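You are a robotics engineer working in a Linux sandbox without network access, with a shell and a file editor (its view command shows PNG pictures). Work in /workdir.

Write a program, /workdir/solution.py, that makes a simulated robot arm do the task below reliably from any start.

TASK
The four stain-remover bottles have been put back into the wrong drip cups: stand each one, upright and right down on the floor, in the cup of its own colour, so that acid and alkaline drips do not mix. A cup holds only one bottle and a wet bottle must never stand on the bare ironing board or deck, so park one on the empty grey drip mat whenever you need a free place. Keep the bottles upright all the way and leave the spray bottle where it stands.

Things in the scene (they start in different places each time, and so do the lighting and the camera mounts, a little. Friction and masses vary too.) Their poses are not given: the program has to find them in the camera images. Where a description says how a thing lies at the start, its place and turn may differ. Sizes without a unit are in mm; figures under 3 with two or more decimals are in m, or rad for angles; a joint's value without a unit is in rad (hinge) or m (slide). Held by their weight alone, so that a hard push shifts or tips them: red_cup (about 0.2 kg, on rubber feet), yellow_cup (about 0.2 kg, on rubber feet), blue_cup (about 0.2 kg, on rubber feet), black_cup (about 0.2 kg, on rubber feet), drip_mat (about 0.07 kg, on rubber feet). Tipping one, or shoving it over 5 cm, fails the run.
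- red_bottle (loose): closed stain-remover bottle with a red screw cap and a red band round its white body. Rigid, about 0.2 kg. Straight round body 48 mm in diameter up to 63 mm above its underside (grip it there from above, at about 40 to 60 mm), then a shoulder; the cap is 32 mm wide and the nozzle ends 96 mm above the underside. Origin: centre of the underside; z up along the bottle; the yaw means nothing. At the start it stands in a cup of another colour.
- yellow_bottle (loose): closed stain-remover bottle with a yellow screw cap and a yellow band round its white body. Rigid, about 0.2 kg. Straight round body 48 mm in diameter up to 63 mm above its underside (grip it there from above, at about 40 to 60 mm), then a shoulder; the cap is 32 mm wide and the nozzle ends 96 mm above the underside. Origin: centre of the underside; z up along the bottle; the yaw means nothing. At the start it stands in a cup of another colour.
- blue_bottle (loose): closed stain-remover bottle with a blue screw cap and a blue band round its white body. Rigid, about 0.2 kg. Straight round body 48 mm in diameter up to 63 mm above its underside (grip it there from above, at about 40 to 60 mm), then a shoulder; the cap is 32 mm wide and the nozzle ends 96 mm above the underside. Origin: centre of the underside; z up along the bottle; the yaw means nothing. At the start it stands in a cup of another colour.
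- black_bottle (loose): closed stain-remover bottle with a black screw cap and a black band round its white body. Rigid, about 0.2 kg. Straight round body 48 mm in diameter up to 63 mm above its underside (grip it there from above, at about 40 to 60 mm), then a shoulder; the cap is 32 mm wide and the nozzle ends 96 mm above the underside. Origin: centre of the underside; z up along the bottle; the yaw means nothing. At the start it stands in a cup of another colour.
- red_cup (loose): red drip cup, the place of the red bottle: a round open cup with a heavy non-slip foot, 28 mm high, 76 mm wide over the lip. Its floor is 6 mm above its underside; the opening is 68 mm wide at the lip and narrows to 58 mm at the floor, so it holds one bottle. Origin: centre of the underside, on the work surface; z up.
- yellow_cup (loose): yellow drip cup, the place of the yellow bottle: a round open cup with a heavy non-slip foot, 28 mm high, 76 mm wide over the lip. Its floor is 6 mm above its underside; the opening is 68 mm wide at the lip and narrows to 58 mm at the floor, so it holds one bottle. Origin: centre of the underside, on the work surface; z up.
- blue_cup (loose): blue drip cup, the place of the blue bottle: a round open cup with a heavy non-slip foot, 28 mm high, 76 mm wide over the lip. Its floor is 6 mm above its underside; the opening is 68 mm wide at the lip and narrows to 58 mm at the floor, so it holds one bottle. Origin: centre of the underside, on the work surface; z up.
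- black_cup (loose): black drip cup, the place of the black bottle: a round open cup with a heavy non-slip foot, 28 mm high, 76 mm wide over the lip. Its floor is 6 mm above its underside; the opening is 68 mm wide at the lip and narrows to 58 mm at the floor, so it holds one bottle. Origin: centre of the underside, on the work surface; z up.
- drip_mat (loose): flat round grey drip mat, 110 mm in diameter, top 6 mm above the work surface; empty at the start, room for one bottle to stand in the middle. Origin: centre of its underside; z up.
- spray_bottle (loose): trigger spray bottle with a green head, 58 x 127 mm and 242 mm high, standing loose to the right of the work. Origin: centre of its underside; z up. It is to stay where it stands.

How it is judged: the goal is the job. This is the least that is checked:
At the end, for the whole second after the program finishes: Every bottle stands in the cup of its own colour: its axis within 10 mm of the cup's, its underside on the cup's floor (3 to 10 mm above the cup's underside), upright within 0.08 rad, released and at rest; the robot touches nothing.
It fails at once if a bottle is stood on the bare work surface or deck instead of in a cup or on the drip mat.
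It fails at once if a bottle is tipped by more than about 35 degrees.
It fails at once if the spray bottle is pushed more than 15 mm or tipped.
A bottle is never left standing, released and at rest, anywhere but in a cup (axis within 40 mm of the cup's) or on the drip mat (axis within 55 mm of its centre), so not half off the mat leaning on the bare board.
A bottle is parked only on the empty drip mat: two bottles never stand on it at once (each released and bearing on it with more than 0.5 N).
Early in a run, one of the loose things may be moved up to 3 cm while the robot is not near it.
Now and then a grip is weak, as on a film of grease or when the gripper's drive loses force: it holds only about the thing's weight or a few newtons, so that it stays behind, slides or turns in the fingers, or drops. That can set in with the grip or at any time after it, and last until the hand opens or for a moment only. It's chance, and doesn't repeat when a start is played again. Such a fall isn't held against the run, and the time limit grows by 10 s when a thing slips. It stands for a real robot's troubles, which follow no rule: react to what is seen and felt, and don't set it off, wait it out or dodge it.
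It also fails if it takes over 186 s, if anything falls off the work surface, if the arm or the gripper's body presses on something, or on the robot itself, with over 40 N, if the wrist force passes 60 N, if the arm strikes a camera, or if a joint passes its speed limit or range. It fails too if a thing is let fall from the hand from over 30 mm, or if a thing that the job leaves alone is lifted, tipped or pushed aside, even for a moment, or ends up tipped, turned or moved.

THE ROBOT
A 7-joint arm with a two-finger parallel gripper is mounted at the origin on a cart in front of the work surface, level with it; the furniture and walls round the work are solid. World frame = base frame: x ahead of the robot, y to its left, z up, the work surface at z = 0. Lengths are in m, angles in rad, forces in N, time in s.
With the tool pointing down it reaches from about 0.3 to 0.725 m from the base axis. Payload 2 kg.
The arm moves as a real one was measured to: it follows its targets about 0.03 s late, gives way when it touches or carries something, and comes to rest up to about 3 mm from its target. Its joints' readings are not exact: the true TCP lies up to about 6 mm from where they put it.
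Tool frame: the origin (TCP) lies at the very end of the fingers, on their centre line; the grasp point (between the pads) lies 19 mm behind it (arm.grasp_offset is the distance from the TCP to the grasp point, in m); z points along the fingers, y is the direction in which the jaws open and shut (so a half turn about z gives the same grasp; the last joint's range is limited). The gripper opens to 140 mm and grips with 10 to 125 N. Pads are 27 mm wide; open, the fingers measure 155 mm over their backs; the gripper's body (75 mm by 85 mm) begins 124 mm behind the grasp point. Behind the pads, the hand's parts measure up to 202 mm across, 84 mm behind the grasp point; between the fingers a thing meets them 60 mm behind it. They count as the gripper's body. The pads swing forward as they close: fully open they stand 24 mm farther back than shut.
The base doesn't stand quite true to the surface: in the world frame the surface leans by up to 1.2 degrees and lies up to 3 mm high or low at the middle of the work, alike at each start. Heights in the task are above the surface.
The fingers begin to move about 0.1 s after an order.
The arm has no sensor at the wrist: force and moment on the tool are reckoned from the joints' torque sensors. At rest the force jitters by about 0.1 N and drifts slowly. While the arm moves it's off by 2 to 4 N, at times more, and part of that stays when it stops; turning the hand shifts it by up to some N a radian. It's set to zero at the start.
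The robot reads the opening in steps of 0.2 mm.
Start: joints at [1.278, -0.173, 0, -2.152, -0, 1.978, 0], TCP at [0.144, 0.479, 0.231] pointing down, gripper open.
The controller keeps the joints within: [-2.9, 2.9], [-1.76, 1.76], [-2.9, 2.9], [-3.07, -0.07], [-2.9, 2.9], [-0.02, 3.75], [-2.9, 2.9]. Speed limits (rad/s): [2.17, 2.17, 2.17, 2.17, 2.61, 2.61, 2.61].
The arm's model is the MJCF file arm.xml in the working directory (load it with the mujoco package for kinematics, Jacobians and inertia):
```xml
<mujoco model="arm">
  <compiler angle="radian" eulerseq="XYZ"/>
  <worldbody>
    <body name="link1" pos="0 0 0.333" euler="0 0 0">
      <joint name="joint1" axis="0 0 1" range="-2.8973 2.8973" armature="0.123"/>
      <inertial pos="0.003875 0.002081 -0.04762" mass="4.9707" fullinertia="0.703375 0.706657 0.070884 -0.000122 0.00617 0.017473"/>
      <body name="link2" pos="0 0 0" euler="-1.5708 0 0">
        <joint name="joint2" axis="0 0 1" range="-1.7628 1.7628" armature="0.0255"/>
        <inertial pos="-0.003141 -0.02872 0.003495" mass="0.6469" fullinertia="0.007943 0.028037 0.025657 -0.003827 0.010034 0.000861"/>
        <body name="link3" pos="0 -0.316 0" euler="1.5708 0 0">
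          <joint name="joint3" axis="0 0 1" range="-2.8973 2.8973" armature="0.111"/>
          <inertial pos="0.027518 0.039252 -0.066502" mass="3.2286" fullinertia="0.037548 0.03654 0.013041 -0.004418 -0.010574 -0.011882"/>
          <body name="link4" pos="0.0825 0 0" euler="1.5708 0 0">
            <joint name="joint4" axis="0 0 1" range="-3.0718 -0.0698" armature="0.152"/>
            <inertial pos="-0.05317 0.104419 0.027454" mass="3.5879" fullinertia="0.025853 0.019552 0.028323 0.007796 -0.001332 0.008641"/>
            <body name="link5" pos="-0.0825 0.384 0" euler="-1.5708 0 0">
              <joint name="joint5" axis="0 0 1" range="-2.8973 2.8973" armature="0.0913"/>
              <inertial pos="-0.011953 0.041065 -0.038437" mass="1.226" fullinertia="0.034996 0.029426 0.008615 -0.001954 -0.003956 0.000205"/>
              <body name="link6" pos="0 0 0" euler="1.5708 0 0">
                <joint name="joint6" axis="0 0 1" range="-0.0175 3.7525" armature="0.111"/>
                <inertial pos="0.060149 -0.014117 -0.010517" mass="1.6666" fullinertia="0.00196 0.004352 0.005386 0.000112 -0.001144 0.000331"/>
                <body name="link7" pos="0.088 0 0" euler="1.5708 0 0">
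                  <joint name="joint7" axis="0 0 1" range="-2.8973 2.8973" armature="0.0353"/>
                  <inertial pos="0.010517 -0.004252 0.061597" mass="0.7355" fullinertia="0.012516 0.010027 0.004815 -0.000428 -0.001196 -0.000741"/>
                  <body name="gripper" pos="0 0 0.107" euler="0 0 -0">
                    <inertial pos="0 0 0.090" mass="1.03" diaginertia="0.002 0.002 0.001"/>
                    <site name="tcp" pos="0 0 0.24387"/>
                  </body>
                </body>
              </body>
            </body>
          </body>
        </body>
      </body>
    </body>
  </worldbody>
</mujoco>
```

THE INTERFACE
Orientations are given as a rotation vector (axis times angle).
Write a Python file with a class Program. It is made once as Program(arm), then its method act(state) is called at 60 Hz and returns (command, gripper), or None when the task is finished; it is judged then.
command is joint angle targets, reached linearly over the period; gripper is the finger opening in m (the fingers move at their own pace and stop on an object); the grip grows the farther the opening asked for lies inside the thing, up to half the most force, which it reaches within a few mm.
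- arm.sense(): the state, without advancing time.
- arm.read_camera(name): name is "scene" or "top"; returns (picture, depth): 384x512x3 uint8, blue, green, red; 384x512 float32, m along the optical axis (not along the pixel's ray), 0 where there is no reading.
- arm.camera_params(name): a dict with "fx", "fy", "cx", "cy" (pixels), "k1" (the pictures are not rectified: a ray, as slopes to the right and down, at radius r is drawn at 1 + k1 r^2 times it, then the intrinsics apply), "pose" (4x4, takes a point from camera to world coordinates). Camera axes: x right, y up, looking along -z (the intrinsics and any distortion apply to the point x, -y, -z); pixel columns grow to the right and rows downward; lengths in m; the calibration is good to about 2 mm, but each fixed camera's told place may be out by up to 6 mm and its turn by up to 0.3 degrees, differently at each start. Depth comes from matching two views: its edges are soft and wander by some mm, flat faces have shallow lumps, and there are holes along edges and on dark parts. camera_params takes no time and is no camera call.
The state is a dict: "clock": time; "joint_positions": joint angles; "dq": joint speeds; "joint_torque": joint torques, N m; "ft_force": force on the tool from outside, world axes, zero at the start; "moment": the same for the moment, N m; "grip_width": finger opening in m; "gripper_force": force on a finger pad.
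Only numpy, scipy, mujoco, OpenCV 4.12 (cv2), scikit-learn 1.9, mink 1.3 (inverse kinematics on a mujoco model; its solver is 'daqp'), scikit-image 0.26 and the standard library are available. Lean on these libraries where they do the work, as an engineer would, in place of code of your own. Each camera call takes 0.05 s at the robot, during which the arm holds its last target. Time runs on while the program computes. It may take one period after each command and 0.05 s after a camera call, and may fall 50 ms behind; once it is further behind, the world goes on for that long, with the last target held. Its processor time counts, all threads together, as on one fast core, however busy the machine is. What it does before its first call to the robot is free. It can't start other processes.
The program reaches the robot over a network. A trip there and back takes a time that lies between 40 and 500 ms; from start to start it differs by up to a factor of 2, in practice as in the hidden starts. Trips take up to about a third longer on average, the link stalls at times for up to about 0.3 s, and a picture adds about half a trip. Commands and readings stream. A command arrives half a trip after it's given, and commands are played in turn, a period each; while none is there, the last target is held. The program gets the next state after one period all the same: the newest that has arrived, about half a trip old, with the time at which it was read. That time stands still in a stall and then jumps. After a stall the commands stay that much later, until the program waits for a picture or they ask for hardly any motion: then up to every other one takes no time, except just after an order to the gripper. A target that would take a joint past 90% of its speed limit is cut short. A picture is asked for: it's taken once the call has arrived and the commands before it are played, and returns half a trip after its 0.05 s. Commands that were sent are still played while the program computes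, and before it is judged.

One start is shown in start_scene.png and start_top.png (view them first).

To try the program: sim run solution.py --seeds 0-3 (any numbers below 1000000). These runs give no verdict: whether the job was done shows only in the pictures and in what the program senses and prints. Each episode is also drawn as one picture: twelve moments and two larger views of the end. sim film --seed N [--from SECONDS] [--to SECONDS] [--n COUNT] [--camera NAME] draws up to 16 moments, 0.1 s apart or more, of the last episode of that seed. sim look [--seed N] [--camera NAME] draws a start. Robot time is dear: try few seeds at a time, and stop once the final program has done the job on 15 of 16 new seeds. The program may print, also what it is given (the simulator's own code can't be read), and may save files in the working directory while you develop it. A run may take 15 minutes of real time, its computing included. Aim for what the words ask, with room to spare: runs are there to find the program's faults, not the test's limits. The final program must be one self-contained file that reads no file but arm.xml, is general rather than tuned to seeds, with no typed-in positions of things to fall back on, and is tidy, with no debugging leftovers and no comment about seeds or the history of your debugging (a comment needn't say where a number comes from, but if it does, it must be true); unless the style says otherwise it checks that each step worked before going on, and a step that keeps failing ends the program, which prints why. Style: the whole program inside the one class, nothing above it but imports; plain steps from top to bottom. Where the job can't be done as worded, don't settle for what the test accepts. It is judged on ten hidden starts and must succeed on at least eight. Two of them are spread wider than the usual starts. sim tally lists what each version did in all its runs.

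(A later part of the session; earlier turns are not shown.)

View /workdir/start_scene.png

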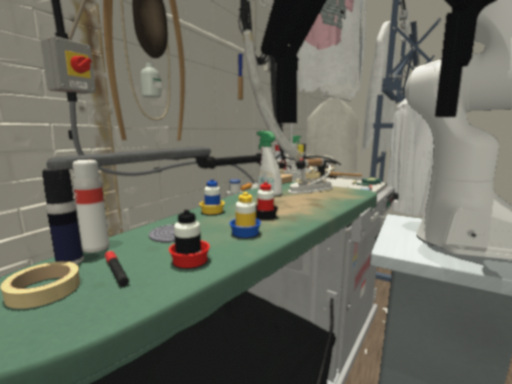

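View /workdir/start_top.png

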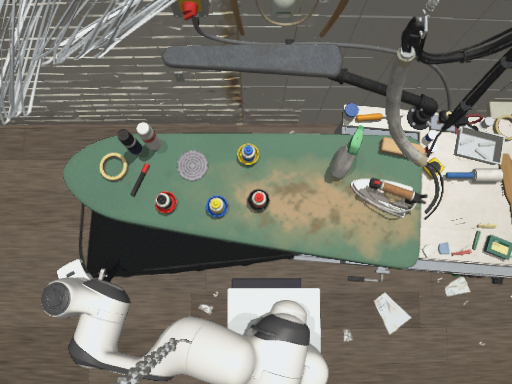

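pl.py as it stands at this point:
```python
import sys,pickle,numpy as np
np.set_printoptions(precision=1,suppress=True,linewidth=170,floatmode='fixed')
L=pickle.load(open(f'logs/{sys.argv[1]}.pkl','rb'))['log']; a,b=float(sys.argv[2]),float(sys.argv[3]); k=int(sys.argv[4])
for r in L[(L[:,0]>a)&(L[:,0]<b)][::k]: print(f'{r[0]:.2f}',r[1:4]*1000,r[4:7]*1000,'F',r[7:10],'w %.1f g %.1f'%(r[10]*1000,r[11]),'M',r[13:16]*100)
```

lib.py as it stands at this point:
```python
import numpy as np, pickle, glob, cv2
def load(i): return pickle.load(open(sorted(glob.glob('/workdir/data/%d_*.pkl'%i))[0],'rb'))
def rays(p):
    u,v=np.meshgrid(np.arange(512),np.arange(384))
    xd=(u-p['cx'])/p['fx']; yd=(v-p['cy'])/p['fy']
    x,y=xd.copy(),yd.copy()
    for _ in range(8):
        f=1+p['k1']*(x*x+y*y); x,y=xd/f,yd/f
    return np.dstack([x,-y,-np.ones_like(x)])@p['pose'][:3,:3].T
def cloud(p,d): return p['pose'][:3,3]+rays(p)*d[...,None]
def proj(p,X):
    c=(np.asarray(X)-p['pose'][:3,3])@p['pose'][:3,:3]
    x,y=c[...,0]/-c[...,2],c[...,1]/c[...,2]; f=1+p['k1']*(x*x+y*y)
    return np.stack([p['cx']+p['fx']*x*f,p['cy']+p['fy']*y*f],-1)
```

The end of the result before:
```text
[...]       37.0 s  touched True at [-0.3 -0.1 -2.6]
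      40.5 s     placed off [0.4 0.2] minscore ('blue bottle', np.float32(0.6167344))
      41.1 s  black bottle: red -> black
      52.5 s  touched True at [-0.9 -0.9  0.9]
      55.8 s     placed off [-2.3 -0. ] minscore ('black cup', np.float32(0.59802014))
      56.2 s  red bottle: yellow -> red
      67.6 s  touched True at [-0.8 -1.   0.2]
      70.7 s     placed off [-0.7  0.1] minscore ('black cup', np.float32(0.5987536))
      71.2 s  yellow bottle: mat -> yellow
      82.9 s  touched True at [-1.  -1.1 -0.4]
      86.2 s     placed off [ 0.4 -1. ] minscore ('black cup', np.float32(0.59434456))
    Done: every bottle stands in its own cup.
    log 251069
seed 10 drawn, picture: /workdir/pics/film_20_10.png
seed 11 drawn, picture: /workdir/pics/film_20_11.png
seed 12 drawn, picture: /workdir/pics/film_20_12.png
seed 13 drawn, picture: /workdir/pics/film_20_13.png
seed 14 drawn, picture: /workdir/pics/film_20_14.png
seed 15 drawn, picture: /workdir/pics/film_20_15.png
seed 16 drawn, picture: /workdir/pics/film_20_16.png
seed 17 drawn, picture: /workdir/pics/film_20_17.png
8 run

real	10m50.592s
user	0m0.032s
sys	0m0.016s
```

```bash
cd /workdir; python3 pl.py 251069 17.9 21.2 6 | cut -c1-100; echo; python3 pl.py 251069 30.2 37.2 14| cut -c1-100; echo; python3 pl.py 233925 61.4 62.6 4| cut -c1-100; echo;  python3 pl.py 233925 101 108.6 16| cut -c1-100; echo; python3 pl.py 228148 90.5 91 1| cut -c1-100
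cat > v6.py <<'E'
from lib import *
o=[]
for f in sorted(glob.glob('logs/*.pkl')):
    d=pickle.load(open(f,'rb')); T=[s for s in d['shots'] if s[1]=='top']
    o.append(np.hstack([T[0][2][0][110:270,50:450],cv2.absdiff(T[0][2][0],T[5][2][0])[110:270,50:450]*2,cv2.absdiff(T[0][2][0],T[-1][2][0])[110:270,50:450]*2]))
cv2.imwrite('a.png',np.vstack(o))
E
python3 v6.py
```

View /workdir/a.png

```text
17.93 [569.5 -81.9  74.6] [567.2 -81.9  80.1] F [0.9 0.9 0.2] w 44.9 g 62.9 M [-56.2  26.9  21.6]
18.02 [569.5 -81.9  74.0] [568.0 -82.0  72.6] F [ 0.8  1.1 -1.2] w 44.9 g 62.9 M [-50.3  17.4  16.0]
18.12 [569.5 -81.9  72.4] [568.5 -82.1  71.5] F [ 1.6  1.2 -0.1] w 44.9 g 62.9 M [-53.6  34.7  31.5]
18.23 [569.5 -81.9  70.4] [569.1 -82.2  72.7] F [2.0 1.4 0.6] w 44.9 g 62.7 M [-48.1  39.7  39.0]
18.32 [569.5 -81.9  68.4] [568.2 -82.0  71.8] F [2.0 1.3 0.5] w 45.3 g 49.1 M [-49.8  43.6  37.7]
18.42 [569.5 -81.9  66.4] [567.7 -81.9  69.6] F [1.5 1.1 0.2] w 45.8 g 41.5 M [-48.5  39.5  33.7]
18.52 [569.5 -81.9  64.4] [568.0 -82.0  67.1] F [2.0 0.9 1.5] w 45.8 g 41.4 M [-69.2  41.4  38.3]
18.62 [569.5 -81.9  62.4] [568.0 -82.0  65.1] F [1.7 1.3 1.4] w 45.8 g 41.4 M [-74.3  33.9  31.0]
18.73 [569.5 -81.9  60.4] [568.0 -82.0  63.2] F [1.3 2.0 2.4] w 45.8 g 41.4 M [-103.4   28.5   29.2]
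18.82 [569.5 -81.9  58.4] [568.0 -82.0  61.2] F [1.0 1.6 2.1] w 45.8 g 41.4 M [-90.2  19.0  19.8]
18.92 [569.5 -81.9  56.4] [568.0 -82.0  59.3] F [1.5 2.1 1.8] w 45.8 g 41.4 M [-94.9  33.1  32.0]
19.02 [569.5 -81.9  54.4] [568.0 -82.0  57.3] F [1.5 1.8 1.0] w 45.8 g 41.4 M [-77.4  32.3  30.4]
19.12 [569.5 -81.9  52.4] [568.0 -82.0  55.3] F [1.1 1.7 1.2] w 45.8 g 41.4 M [-76.8  23.8  22.1]
19.23 [569.5 -81.9  50.4] [568.0 -82.0  53.2] F [1.5 1.8 1.0] w 45.8 g 41.4 M [-75.9  30.6  28.8]
19.32 [569.5 -81.9  48.4] [568.0 -82.0  51.3] F [0.8 2.1 0.9] w 45.8 g 41.4 M [-81.8  21.4  19.4]
19.42 [569.5 -81.9  46.4] [568.0 -82.0  49.3] F [0.9 1.7 0.6] w 45.8 g 41.4 M [-64.5  23.2  20.9]
19.52 [569.5 -81.9  44.4] [568.0 -82.0  47.2] F [0.8 1.5 0.1] w 45.8 g 41.4 M [-52.0  19.3  16.5]
19.62 [569.5 -81.9  42.4] [568.0 -82.0  45.3] F [0.6 1.3 0.1] w 45.8 g 41.4 M [-48.9  15.6  12.3]
19.73 [569.5 -81.9  40.4] [568.0 -82.0  43.2] F [ 0.8  1.1 -0.0] w 45.8 g 41.4 M [-40.1  20.5  16.2]
19.82 [569.5 -81.9  38.4] [568.0 -81.9  41.3] F [ 0.5  1.1 -0.7] w 45.8 g 41.4 M [-25.9  15.0  11.4]
19.93 [569.5 -81.9  36.4] [568.1 -82.0  40.1] F [-0.6  1.3  2.4] w 45.8 g 40.7 M [ 7.8 53.8 12.6]
20.02 [569.5 -81.9  35.0] [568.0 -82.0  40.0] F [-0.9  1.1  4.6] w 45.8 g 40.9 M [12.0 56.3 11.1]
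20.12 [569.5 -81.9  34.1] [568.3 -81.9  39.1] F [-1.1  1.7  5.0] w 45.8 g 41.8 M [26.4 31.2  1.8]
20.22 [569.5 -81.9  32.1] [568.6 -81.8  37.1] F [-1.0  1.6  4.5] w 45.8 g 41.6 M [35.8 24.0 -2.1]
20.32 [569.5 -81.9  30.9] [568.7 -81.8  35.9] F [-0.5  1.7  4.8] w 46.0 g 41.4 M [35.9 29.6  4.9]
20.42 [569.5 -81.9  29.9] [568.8 -81.7  34.6] F [-3.6  2.8 21.6] w 45.3 g 59.8 M [ 82.5 143.0   0.7]
20.52 [569.5 -81.9  33.6] [569.2 -81.7  34.7] F [-2.1  1.7  9.9] w 45.3 g 62.6 M [33.0 90.2  2.5]
20.62 [569.5 -81.9  35.1] [569.1 -81.7  34.8] F [-1.8  1.6  8.2] w 45.3 g 62.6 M [18.0 73.2  2.2]
20.72 [569.5 -81.9  35.1] [569.2 -81.7  34.9] F [-0.6  1.5  2.1] w 45.3 g 62.1 M [ 3.4 35.3  3.8]
20.82 [569.5 -81.9  35.1] [569.2 -81.7  34.9] F [-0.5  1.6  2.0] w 45.3 g 62.1 M [ 3.7 35.8  3.5]
20.92 [569.5 -81.9  35.1] [569.2 -81.7  34.9] F [-0.5  1.6  2.2] w 45.3 g 62.1 M [ 4.7 32.6  2.6]
21.02 [569.5 -81.9  35.1] [569.2 -81.7  34.9] F [-0.6  1.6  2.1] w 45.3 g 62.1 M [ 4.2 34.2  3.0]
21.12 [569.5 -81.9  35.1] [569.1 -81.7  34.8] F [ 0.2  0.7 -0.0] w 53.1 g 0.0 M [-17.1   8.1   4.8]

30.21 [619.1 180.1  40.3] [618.9 179.9  39.8] F [ 2.5 -1.2  2.2] w 80.2 g 0.0 M [-13.9  23.8  24.0]
30.44 [619.1 180.1  40.3] [619.2 180.0  41.0] F [ 2.8 -0.9  1.6] w 44.9 g 62.4 M [-10.1  22.2  26.6]
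30.68 [619.1 180.1  40.3] [618.7 179.8  40.3] F [ 2.3 -0.9  3.4] w 46.0 g 36.5 M [-17.9  30.4  25.6]
30.90 [619.1 180.1  41.3] [618.7 179.8  40.3] F [ 2.8 -1.1  2.6] w 46.0 g 33.9 M [-11.2  24.9  27.7]
31.15 [619.1 180.1  53.6] [618.9 179.9  40.8] F [ 2.6 -1.3 -0.3] w 46.0 g 33.8 M [-11.8  30.2  27.2]
31.38 [619.1 180.1  74.4] [619.2 180.0  56.5] F [ 0.3 -0.1 -0.5] w 46.0 g 33.8 M [-15.0  -7.3   0.6]
31.61 [619.1 180.1  93.7] [619.0 179.9  78.4] F [ 2.0 -0.2 -0.8] w 46.0 g 33.8 M [-5.3 34.6 27.9]
31.84 [619.1 180.1 102.2] [618.9 179.8  96.2] F [ 0.9 -0.9 -0.8] w 46.0 g 33.8 M [12.0 19.7  5.4]
32.08 [619.1 180.1 102.3] [618.6 179.7 100.8] F [ 0.5 -1.0 -1.3] w 46.0 g 33.8 M [11.7 11.0 -0.2]
32.32 [619.8 168.8 102.3] [618.6 179.7 100.8] F [ 0.5 -0.3 -1.3] w 46.0 g 33.8 M [17.0 14.1  2.3]
32.54 [613.6 132.7 102.3] [619.6 162.2  99.9] F [ 2.8 -0.1 -1.3] w 46.0 g 33.7 M [34.7 29.0 18.1]
32.78 [601.6  88.2 102.4] [610.3 117.8 101.3] F [2.9 1.1 0.3] w 46.0 g 33.7 M [-36.5  47.5  55.6]
33.01 [580.0  60.5 102.6] [596.8  75.3 100.6] F [ 3.0 -1.9  0.4] w 46.0 g 33.7 M [-47.3   9.8  29.3]
33.24 [573.1  53.8 102.6] [574.3  55.6 102.0] F [ 2.4  0.2 -0.3] w 46.0 g 33.8 M [-34.2  71.0  58.2]
33.48 [573.1  53.8 102.6] [571.4  53.1 101.4] F [ 2.4 -0.3  1.2] w 46.0 g 33.8 M [-31.1  14.7  28.4]
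33.94 [573.5  53.9  95.2] [571.4  53.5 101.4] F [ 2.1 -0.7  0.7] w 46.0 g 33.8 M [-21.2  20.7  26.2]
34.17 [574.7  54.1  76.6] [571.7  53.5  89.6] F [ 2.2 -1.2  1.6] w 46.0 g 33.8 M [-21.3  21.4  22.7]
34.40 [574.8  54.2  73.4] [573.5  53.7  71.1] F [-0.3 -0.0 -0.7] w 46.0 g 33.8 M [-34.4 -34.4  -9.2]
34.63 [574.8  54.2  68.8] [573.7  53.7  72.0] F [0.5 0.5 0.4] w 46.0 g 33.8 M [-34.8  -8.6  10.5]
34.88 [574.8  54.2  64.1] [573.3  53.7  66.4] F [ 0.3 -0.3 -0.1] w 46.0 g 33.8 M [-20.1 -10.0   2.4]
35.10 [574.8  54.2  59.5] [573.2  53.7  62.2] F [0.8 0.4 0.7] w 46.0 g 33.8 M [-42.0  -4.9  16.5]
35.33 [574.8  54.2  54.8] [573.2  53.7  57.4] F [ 0.4 -0.5  0.7] w 46.0 g 33.8 M [-23.6 -12.0   1.0]
35.58 [574.8  54.2  50.1] [573.2  53.7  52.7] F [0.1 0.0 1.1] w 46.0 g 33.8 M [-39.9 -25.6  -2.0]
35.80 [574.8  54.2  45.5] [573.2  53.7  48.1] F [0.3 0.4 1.4] w 46.0 g 33.8 M [-51.9 -24.3   7.3]
36.04 [574.8  54.2  40.8] [573.2  53.7  43.3] F [-0.4  0.6  0.5] w 46.0 g 33.8 M [-42.4 -24.9   1.5]
36.27 [574.8  54.2  36.1] [573.5  53.7  39.9] F [-1.5  0.6  3.6] w 46.0 g 34.3 M [-33.4  -2.1  -5.7]
36.51 [574.8  54.2  32.9] [574.0  53.9  37.9] F [-5.1  1.2  6.3] w 45.1 g 61.5 M [-36.2 101.1 -11.6]
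36.73 [574.8  54.2  38.0] [574.4  54.0  37.8] F [-2.5  1.2 10.5] w 45.1 g 62.7 M [-21.5  40.8  -4.1]
36.97 [574.8  54.2  38.4] [574.5  54.0  38.0] F [-1.8  1.2  2.7] w 45.1 g 62.2 M [-32.0 -11.5  -7.0]

61.42 [459.1  73.6  40.9] [458.9  73.0  40.4] F [0.6 0.3 1.7] w 65.7 g 0.0 M [22.6  6.3 -6.9]
61.48 [459.1  73.6  40.9] [458.9  73.0  40.4] F [0.6 0.3 1.9] w 51.1 g 0.0 M [24.7  8.3 -6.6]
61.55 [459.1  73.6  40.9] [459.5  73.1  41.9] F [1.3 0.5 1.7] w 44.9 g 62.2 M [ 8.2 -7.2 -9.4]
61.61 [459.1  73.6  40.9] [458.8  73.0  41.3] F [1.2 1.5 1.0] w 44.9 g 62.2 M [ 17.7   9.4 -13.3]
61.67 [459.1  73.6  40.9] [458.5  73.0  41.0] F [-0.1  1.0  5.0] w 44.9 g 62.4 M [22.5 54.5 -8.8]
61.75 [459.1  73.6  41.2] [458.4  73.0  40.9] F [0.6 0.8 2.1] w 46.7 g 18.8 M [ 22.3  19.8 -11.3]
61.82 [459.1  73.6  42.8] [458.4  72.9  40.8] F [0.7 1.1 2.1] w 47.2 g 9.2 M [ 24.1  16.9 -13.0]
61.88 [459.1  73.6  45.6] [458.4  72.9  40.8] F [0.8 0.9 2.2] w 47.2 g 8.7 M [ 21.9  17.1 -13.0]
61.95 [459.1  73.6  49.4] [458.4  73.0  40.9] F [0.5 1.1 1.3] w 47.2 g 8.6 M [ 25.0  24.4 -10.1]
62.01 [459.1  73.6  54.2] [458.6  73.0  41.8] F [0.1 1.1 1.2] w 47.2 g 8.5 M [34.6 23.2 -8.8]
62.08 [459.1  73.6  59.7] [458.7  73.0  44.7] F [0.3 1.3 1.3] w 47.2 g 8.0 M [ 38.9  29.0 -11.3]
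62.14 [459.1  73.6  65.6] [458.9  73.0  49.8] F [-0.6  1.4  1.4] w 47.2 g 7.1 M [30.5 15.3  4.7]
62.22 [459.1  73.6  71.9] [459.1  73.0  57.0] F [-0.4  1.4  1.6] w 47.2 g 5.9 M [26.9 14.5  2.2]
62.27 [459.1  73.6  78.1] [459.1  73.0  62.7] F [0.3 1.2 1.7] w 46.9 g 6.8 M [21.2 17.6 -8.9]
62.34 [459.1  73.6  84.1] [459.2  73.0  69.0] F [-0.6  2.2  5.8] w 45.1 g 8.4 M [34.7 46.6 -9.2]
62.42 [459.1  73.6  86.9] [459.7  73.1  77.1] F [0.7 0.3 1.9] w 40.3 g 0.0 M [ 13.5  19.8 -14.0]
62.48 [459.1  73.6  86.9] [459.6  73.1  83.2] F [0.7 0.8 1.6] w 40.1 g 0.0 M [ 2.6 10.5 -9.4]
62.54 [459.1  73.6  86.9] [459.2  73.0  87.2] F [ 0.1 -0.4  2.7] w 40.1 g 0.0 M [15.6  3.3  0.6]

101.02 [600.1  98.4  40.0] [600.2  97.8  39.6] F [ 0.3 -0.4  2.2] w 51.1 g 0.0 M [38.6  3.2 -6.0]
101.28 [600.1  98.4  40.3] [600.1  97.5  40.1] F [0.4 0.1 4.6] w 45.1 g 62.3 M [48.1  5.8 -3.5]
101.55 [600.1  98.4  53.3] [600.0  97.5  40.5] F [0.3 0.3 0.3] w 45.8 g 46.3 M [41.3  1.0 -2.7]
101.82 [600.1  98.4  77.2] [600.2  97.5  61.1] F [-1.7  1.4  0.2] w 45.8 g 46.1 M [ 11.3 -22.9  28.7
102.08 [600.1  98.4  97.3] [600.1  97.5  85.0] F [-0.8 -0.4 -0.9] w 45.8 g 46.2 M [20.0 -6.8  9.8]
102.35 [600.1  98.4 102.0] [599.8  97.4  99.8] F [-1.1 -0.4  0.5] w 45.8 g 46.2 M [ 31.7 -11.2  13.2
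102.62 [600.1  97.5 102.0] [599.6  97.4 100.3] F [-1.3 -0.2 -0.2] w 45.8 g 46.2 M [ 29.3 -14.8  17.3
102.88 [589.0  86.1 102.0] [597.6  94.9  99.6] F [0.6 0.9 0.7] w 45.8 g 46.2 M [ 52.0 -18.6   3.8]
103.15 [567.1  62.5 102.1] [580.6  77.3 100.8] F [-1.6 -1.4  0.9] w 45.8 g 46.1 M [ 66.8 -32.4  26.9
103.42 [539.6  27.1 102.2] [555.4  48.4 100.5] F [ 0.6  0.7 -2.1] w 45.8 g 46.1 M [-0.0  8.4 -7.3]
103.68 [509.1 -15.5 102.3] [526.4   8.6 100.8] F [-1.4  2.5  0.1] w 45.8 g 46.1 M [  4.8 -19.7  25.4
103.95 [493.8 -66.5 102.3] [496.9 -36.4 101.2] F [-2.1  1.4 -0.0] w 45.8 g 46.1 M [28.0 -3.8 22.9]
104.22 [ 486.4 -115.2  102.3] [488.8 -89.4 101.0] F [-0.4 -1.1  0.5] w 45.8 g 46.1 M [45.7 -7.1  5.1
104.48 [ 466.8 -148.6  102.3] [ 479.3 -133.5  100.4] F [-0.5 -0.4 -0.2] w 45.8 g 46.1 M [ 12.2 -22.4
104.75 [ 449.1 -165.4  102.4] [ 456.6 -158.0  101.2] F [-0.6  0.9 -0.5] w 45.8 g 46.1 M [1.1 3.0 5.6
105.02 [ 443.7 -169.9  102.4] [ 443.9 -169.3  100.7] F [-0.5  0.3 -1.1] w 45.8 g 46.1 M [0.5 4.4 1.5
105.49 [ 443.8 -169.9  101.7] [ 442.6 -169.6  101.0] F [-0.3 -0.4 -0.8] w 45.8 g 46.1 M [21.3 -0.8  
105.75 [ 444.6 -170.1   81.9] [ 442.0 -169.3   96.3] F [-0.5 -0.5  0.8] w 45.8 g 46.1 M [29.3 -0.8  
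106.02 [ 444.9 -170.2   73.8] [ 443.2 -169.8   72.0] F [-1.0 -1.0 -1.1] w 45.8 g 46.1 M [ 43.7 -16.3
106.28 [ 444.9 -170.2   68.9] [ 443.6 -169.9   71.7] F [-0.2 -1.1  0.7] w 45.8 g 46.1 M [47.7 -2.9 -
106.56 [ 444.9 -170.2   63.6] [ 443.2 -169.8   65.6] F [ 1.4 -1.1  0.4] w 45.8 g 46.1 M [ 46.7  17.1
106.83 [ 444.9 -170.2   58.3] [ 443.2 -169.7   60.6] F [ 0.1 -0.3  0.6] w 45.8 g 46.1 M [40.6  0.6 -
107.08 [ 444.9 -170.2   52.9] [ 443.2 -169.8   55.3] F [ 0.1 -0.5  0.5] w 45.8 g 46.1 M [40.5 -1.6 -
107.35 [ 444.9 -170.2   47.6] [ 443.2 -169.8   50.0] F [-0.6 -0.7  0.6] w 45.8 g 46.1 M [44.4 -7.4  
107.62 [ 444.9 -170.2   42.3] [ 443.2 -169.8   44.7] F [-0.8 -1.6  1.2] w 45.8 g 46.1 M [ 66.1 -10.3
107.88 [ 444.9 -170.2   36.9] [ 443.4 -169.8   40.2] F [-1.6 -1.6  3.4] w 45.8 g 46.5 M [68.1 -5.6 1
108.16 [ 444.9 -170.2   40.6] [ 443.7 -169.9   38.5] F [-2.4 -1.0  7.3] w 45.8 g 46.2 M [92.6 28.7 1
108.42 [ 444.9 -170.2   40.6] [ 443.9 -170.0   38.7] F [-1.1 -1.9  0.2] w 45.8 g 45.4 M [ 54.2 -15.7

90.51 [550.9 151.3  99.7] [547.3 124.1  97.8] F [-1.2 -3.0 -2.8] w 45.1 g 61.9 M [-52.1  32.6 -36.3]
90.53 [550.9 154.3  99.7] [548.0 126.7  97.9] F [-0.9 -2.3 -2.7] w 45.1 g 61.9 M [-39.7  26.5 -28.7]
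90.54 [550.9 157.3  99.7] [548.7 129.4  97.9] F [-0.8 -2.5 -2.6] w 45.1 g 61.9 M [-40.3  26.4 -31.2]
90.56 [550.9 160.4  99.7] [549.3 132.1  97.9] F [-0.3 -1.9 -2.0] w 45.1 g 61.9 M [-34.3  11.8 -22.9]
90.58 [551.0 163.5  99.6] [549.8 134.9  97.9] F [ 0.4 -2.0 -2.4] w 45.1 g 61.9 M [-31.6   4.1 -19.2]
90.59 [551.0 166.6  99.6] [550.2 137.8  97.9] F [ 1.0 -2.2 -2.6] w 45.1 g 61.9 M [-35.0 -10.3 -16.0]
90.61 [551.0 169.8  99.6] [550.5 140.7  97.8] F [ 0.8 -2.4 -2.1] w 45.1 g 61.9 M [-45.5 -13.9 -20.7]
90.62 [551.0 173.0  99.6] [550.7 143.6  97.8] F [ 0.7 -2.1 -2.6] w 45.1 g 61.9 M [-33.3  -2.5 -18.7]
90.64 [551.0 176.2  99.6] [550.8 146.6  97.7] F [ 0.6 -2.4 -2.7] w 45.1 g 61.9 M [-41.1  -3.3 -21.3]
90.66 [551.0 179.4  99.6] [550.7 149.6  97.7] F [ 0.1 -1.5 -3.3] w 45.1 g 61.7 M [-12.8   8.5 -15.7]
90.67 [551.0 182.7  99.6] [550.6 152.7  97.7] F [ 1.5 -1.6 -3.2] w 45.1 g 60.4 M [-28.7 -23.3  -2.8]
90.69 [551.0 186.0  99.6] [550.5 155.8  97.6] F [ 1.8 -1.8 -2.6] w 45.1 g 60.4 M [-30.0 -31.7  -2.9]
90.71 [551.0 189.3  99.6] [550.3 158.9  97.6] F [ 1.4 -1.0 -2.1] w 45.1 g 60.4 M [-23.3 -29.7   3.1]
90.72 [551.0 192.6  99.6] [550.0 162.1  97.6] F [ 0.7 -1.2 -1.7] w 45.6 g 46.9 M [-26.8 -21.9  -1.2]
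90.74 [551.0 195.9  99.6] [549.8 165.3  97.6] F [ 0.3 -1.7 -1.3] w 46.3 g 30.3 M [-42.0 -10.6 -12.4]
90.76 [551.1 199.2  99.6] [549.7 168.5  97.7] F [-1.0 -3.1 -2.3] w 46.5 g 23.1 M [-57.3  24.3 -35.1]
90.78 [551.1 202.6  99.6] [549.5 171.8  97.7] F [-1.0 -1.8 -2.5] w 44.9 g 64.1 M [-31.3  21.6 -22.1]
90.79 [551.1 206.0  99.6] [549.4 175.1  97.8] F [-0.8 -1.7 -2.1] w 44.9 g 63.9 M [-32.7  15.8 -22.3]
90.81 [551.1 209.3  99.6] [549.3 178.4  97.9] F [-0.7 -1.9 -3.0] w 44.9 g 63.9 M [-27.2  20.7 -20.1]
90.83 [551.1 212.7  99.6] [549.3 181.6  97.9] F [-1.1 -2.1 -2.3] w 44.9 g 63.9 M [-37.3  23.8 -25.9]
90.84 [551.1 216.1  99.6] [549.3 185.0  98.0] F [-1.1 -2.1 -1.8] w 44.9 g 63.9 M [-44.8  18.7 -29.1]
90.86 [551.1 219.5  99.6] [549.3 188.3  98.1] F [-0.2 -0.8 -2.7] w 44.9 g 63.9 M [-12.5   4.9  -6.5]
90.88 [551.1 222.9  99.6] [549.3 191.6  98.1] F [-1.1 -0.8 -2.3] w 44.9 g 63.9 M [-13.0  22.5 -15.7]
90.89 [551.1 226.3  99.6] [549.3 194.9  98.1] F [-0.7 -1.2 -2.4] w 44.9 g 63.9 M [-21.4  16.7 -16.6]
90.91 [551.0 229.6  99.6] [549.4 198.2  98.1] F [-1.0 -0.7 -2.3] w 44.9 g 63.9 M [-10.3  22.6 -13.8]
90.92 [550.7 233.0  99.6] [549.4 201.6  98.1] F [-1.1 -1.2 -2.2] w 44.9 g 63.9 M [-22.7  23.1 -20.0]
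90.94 [550.1 236.3  99.6] [549.5 204.9  98.1] F [ 0.2 -0.6 -2.3] w 44.9 g 63.9 M [-7.5  1.2 -4.9]
90.96 [549.4 239.6  99.6] [549.5 208.3  98.0] F [ 0.0 -0.5 -3.1] w 44.9 g 64.0 M [ 3.2 12.9 -3.5]
90.97 [548.4 242.8  99.6] [549.6 211.6  97.9] F [ 0.5 -0.3 -3.4] w 44.9 g 64.0 M [8.6 2.3 3.7]
90.99 [547.4 246.0  99.6] [549.6 215.0  97.9] F [ 0.9 -0.8 -3.7] w 44.9 g 64.0 M [ 2.7 -1.3  1.6]
```

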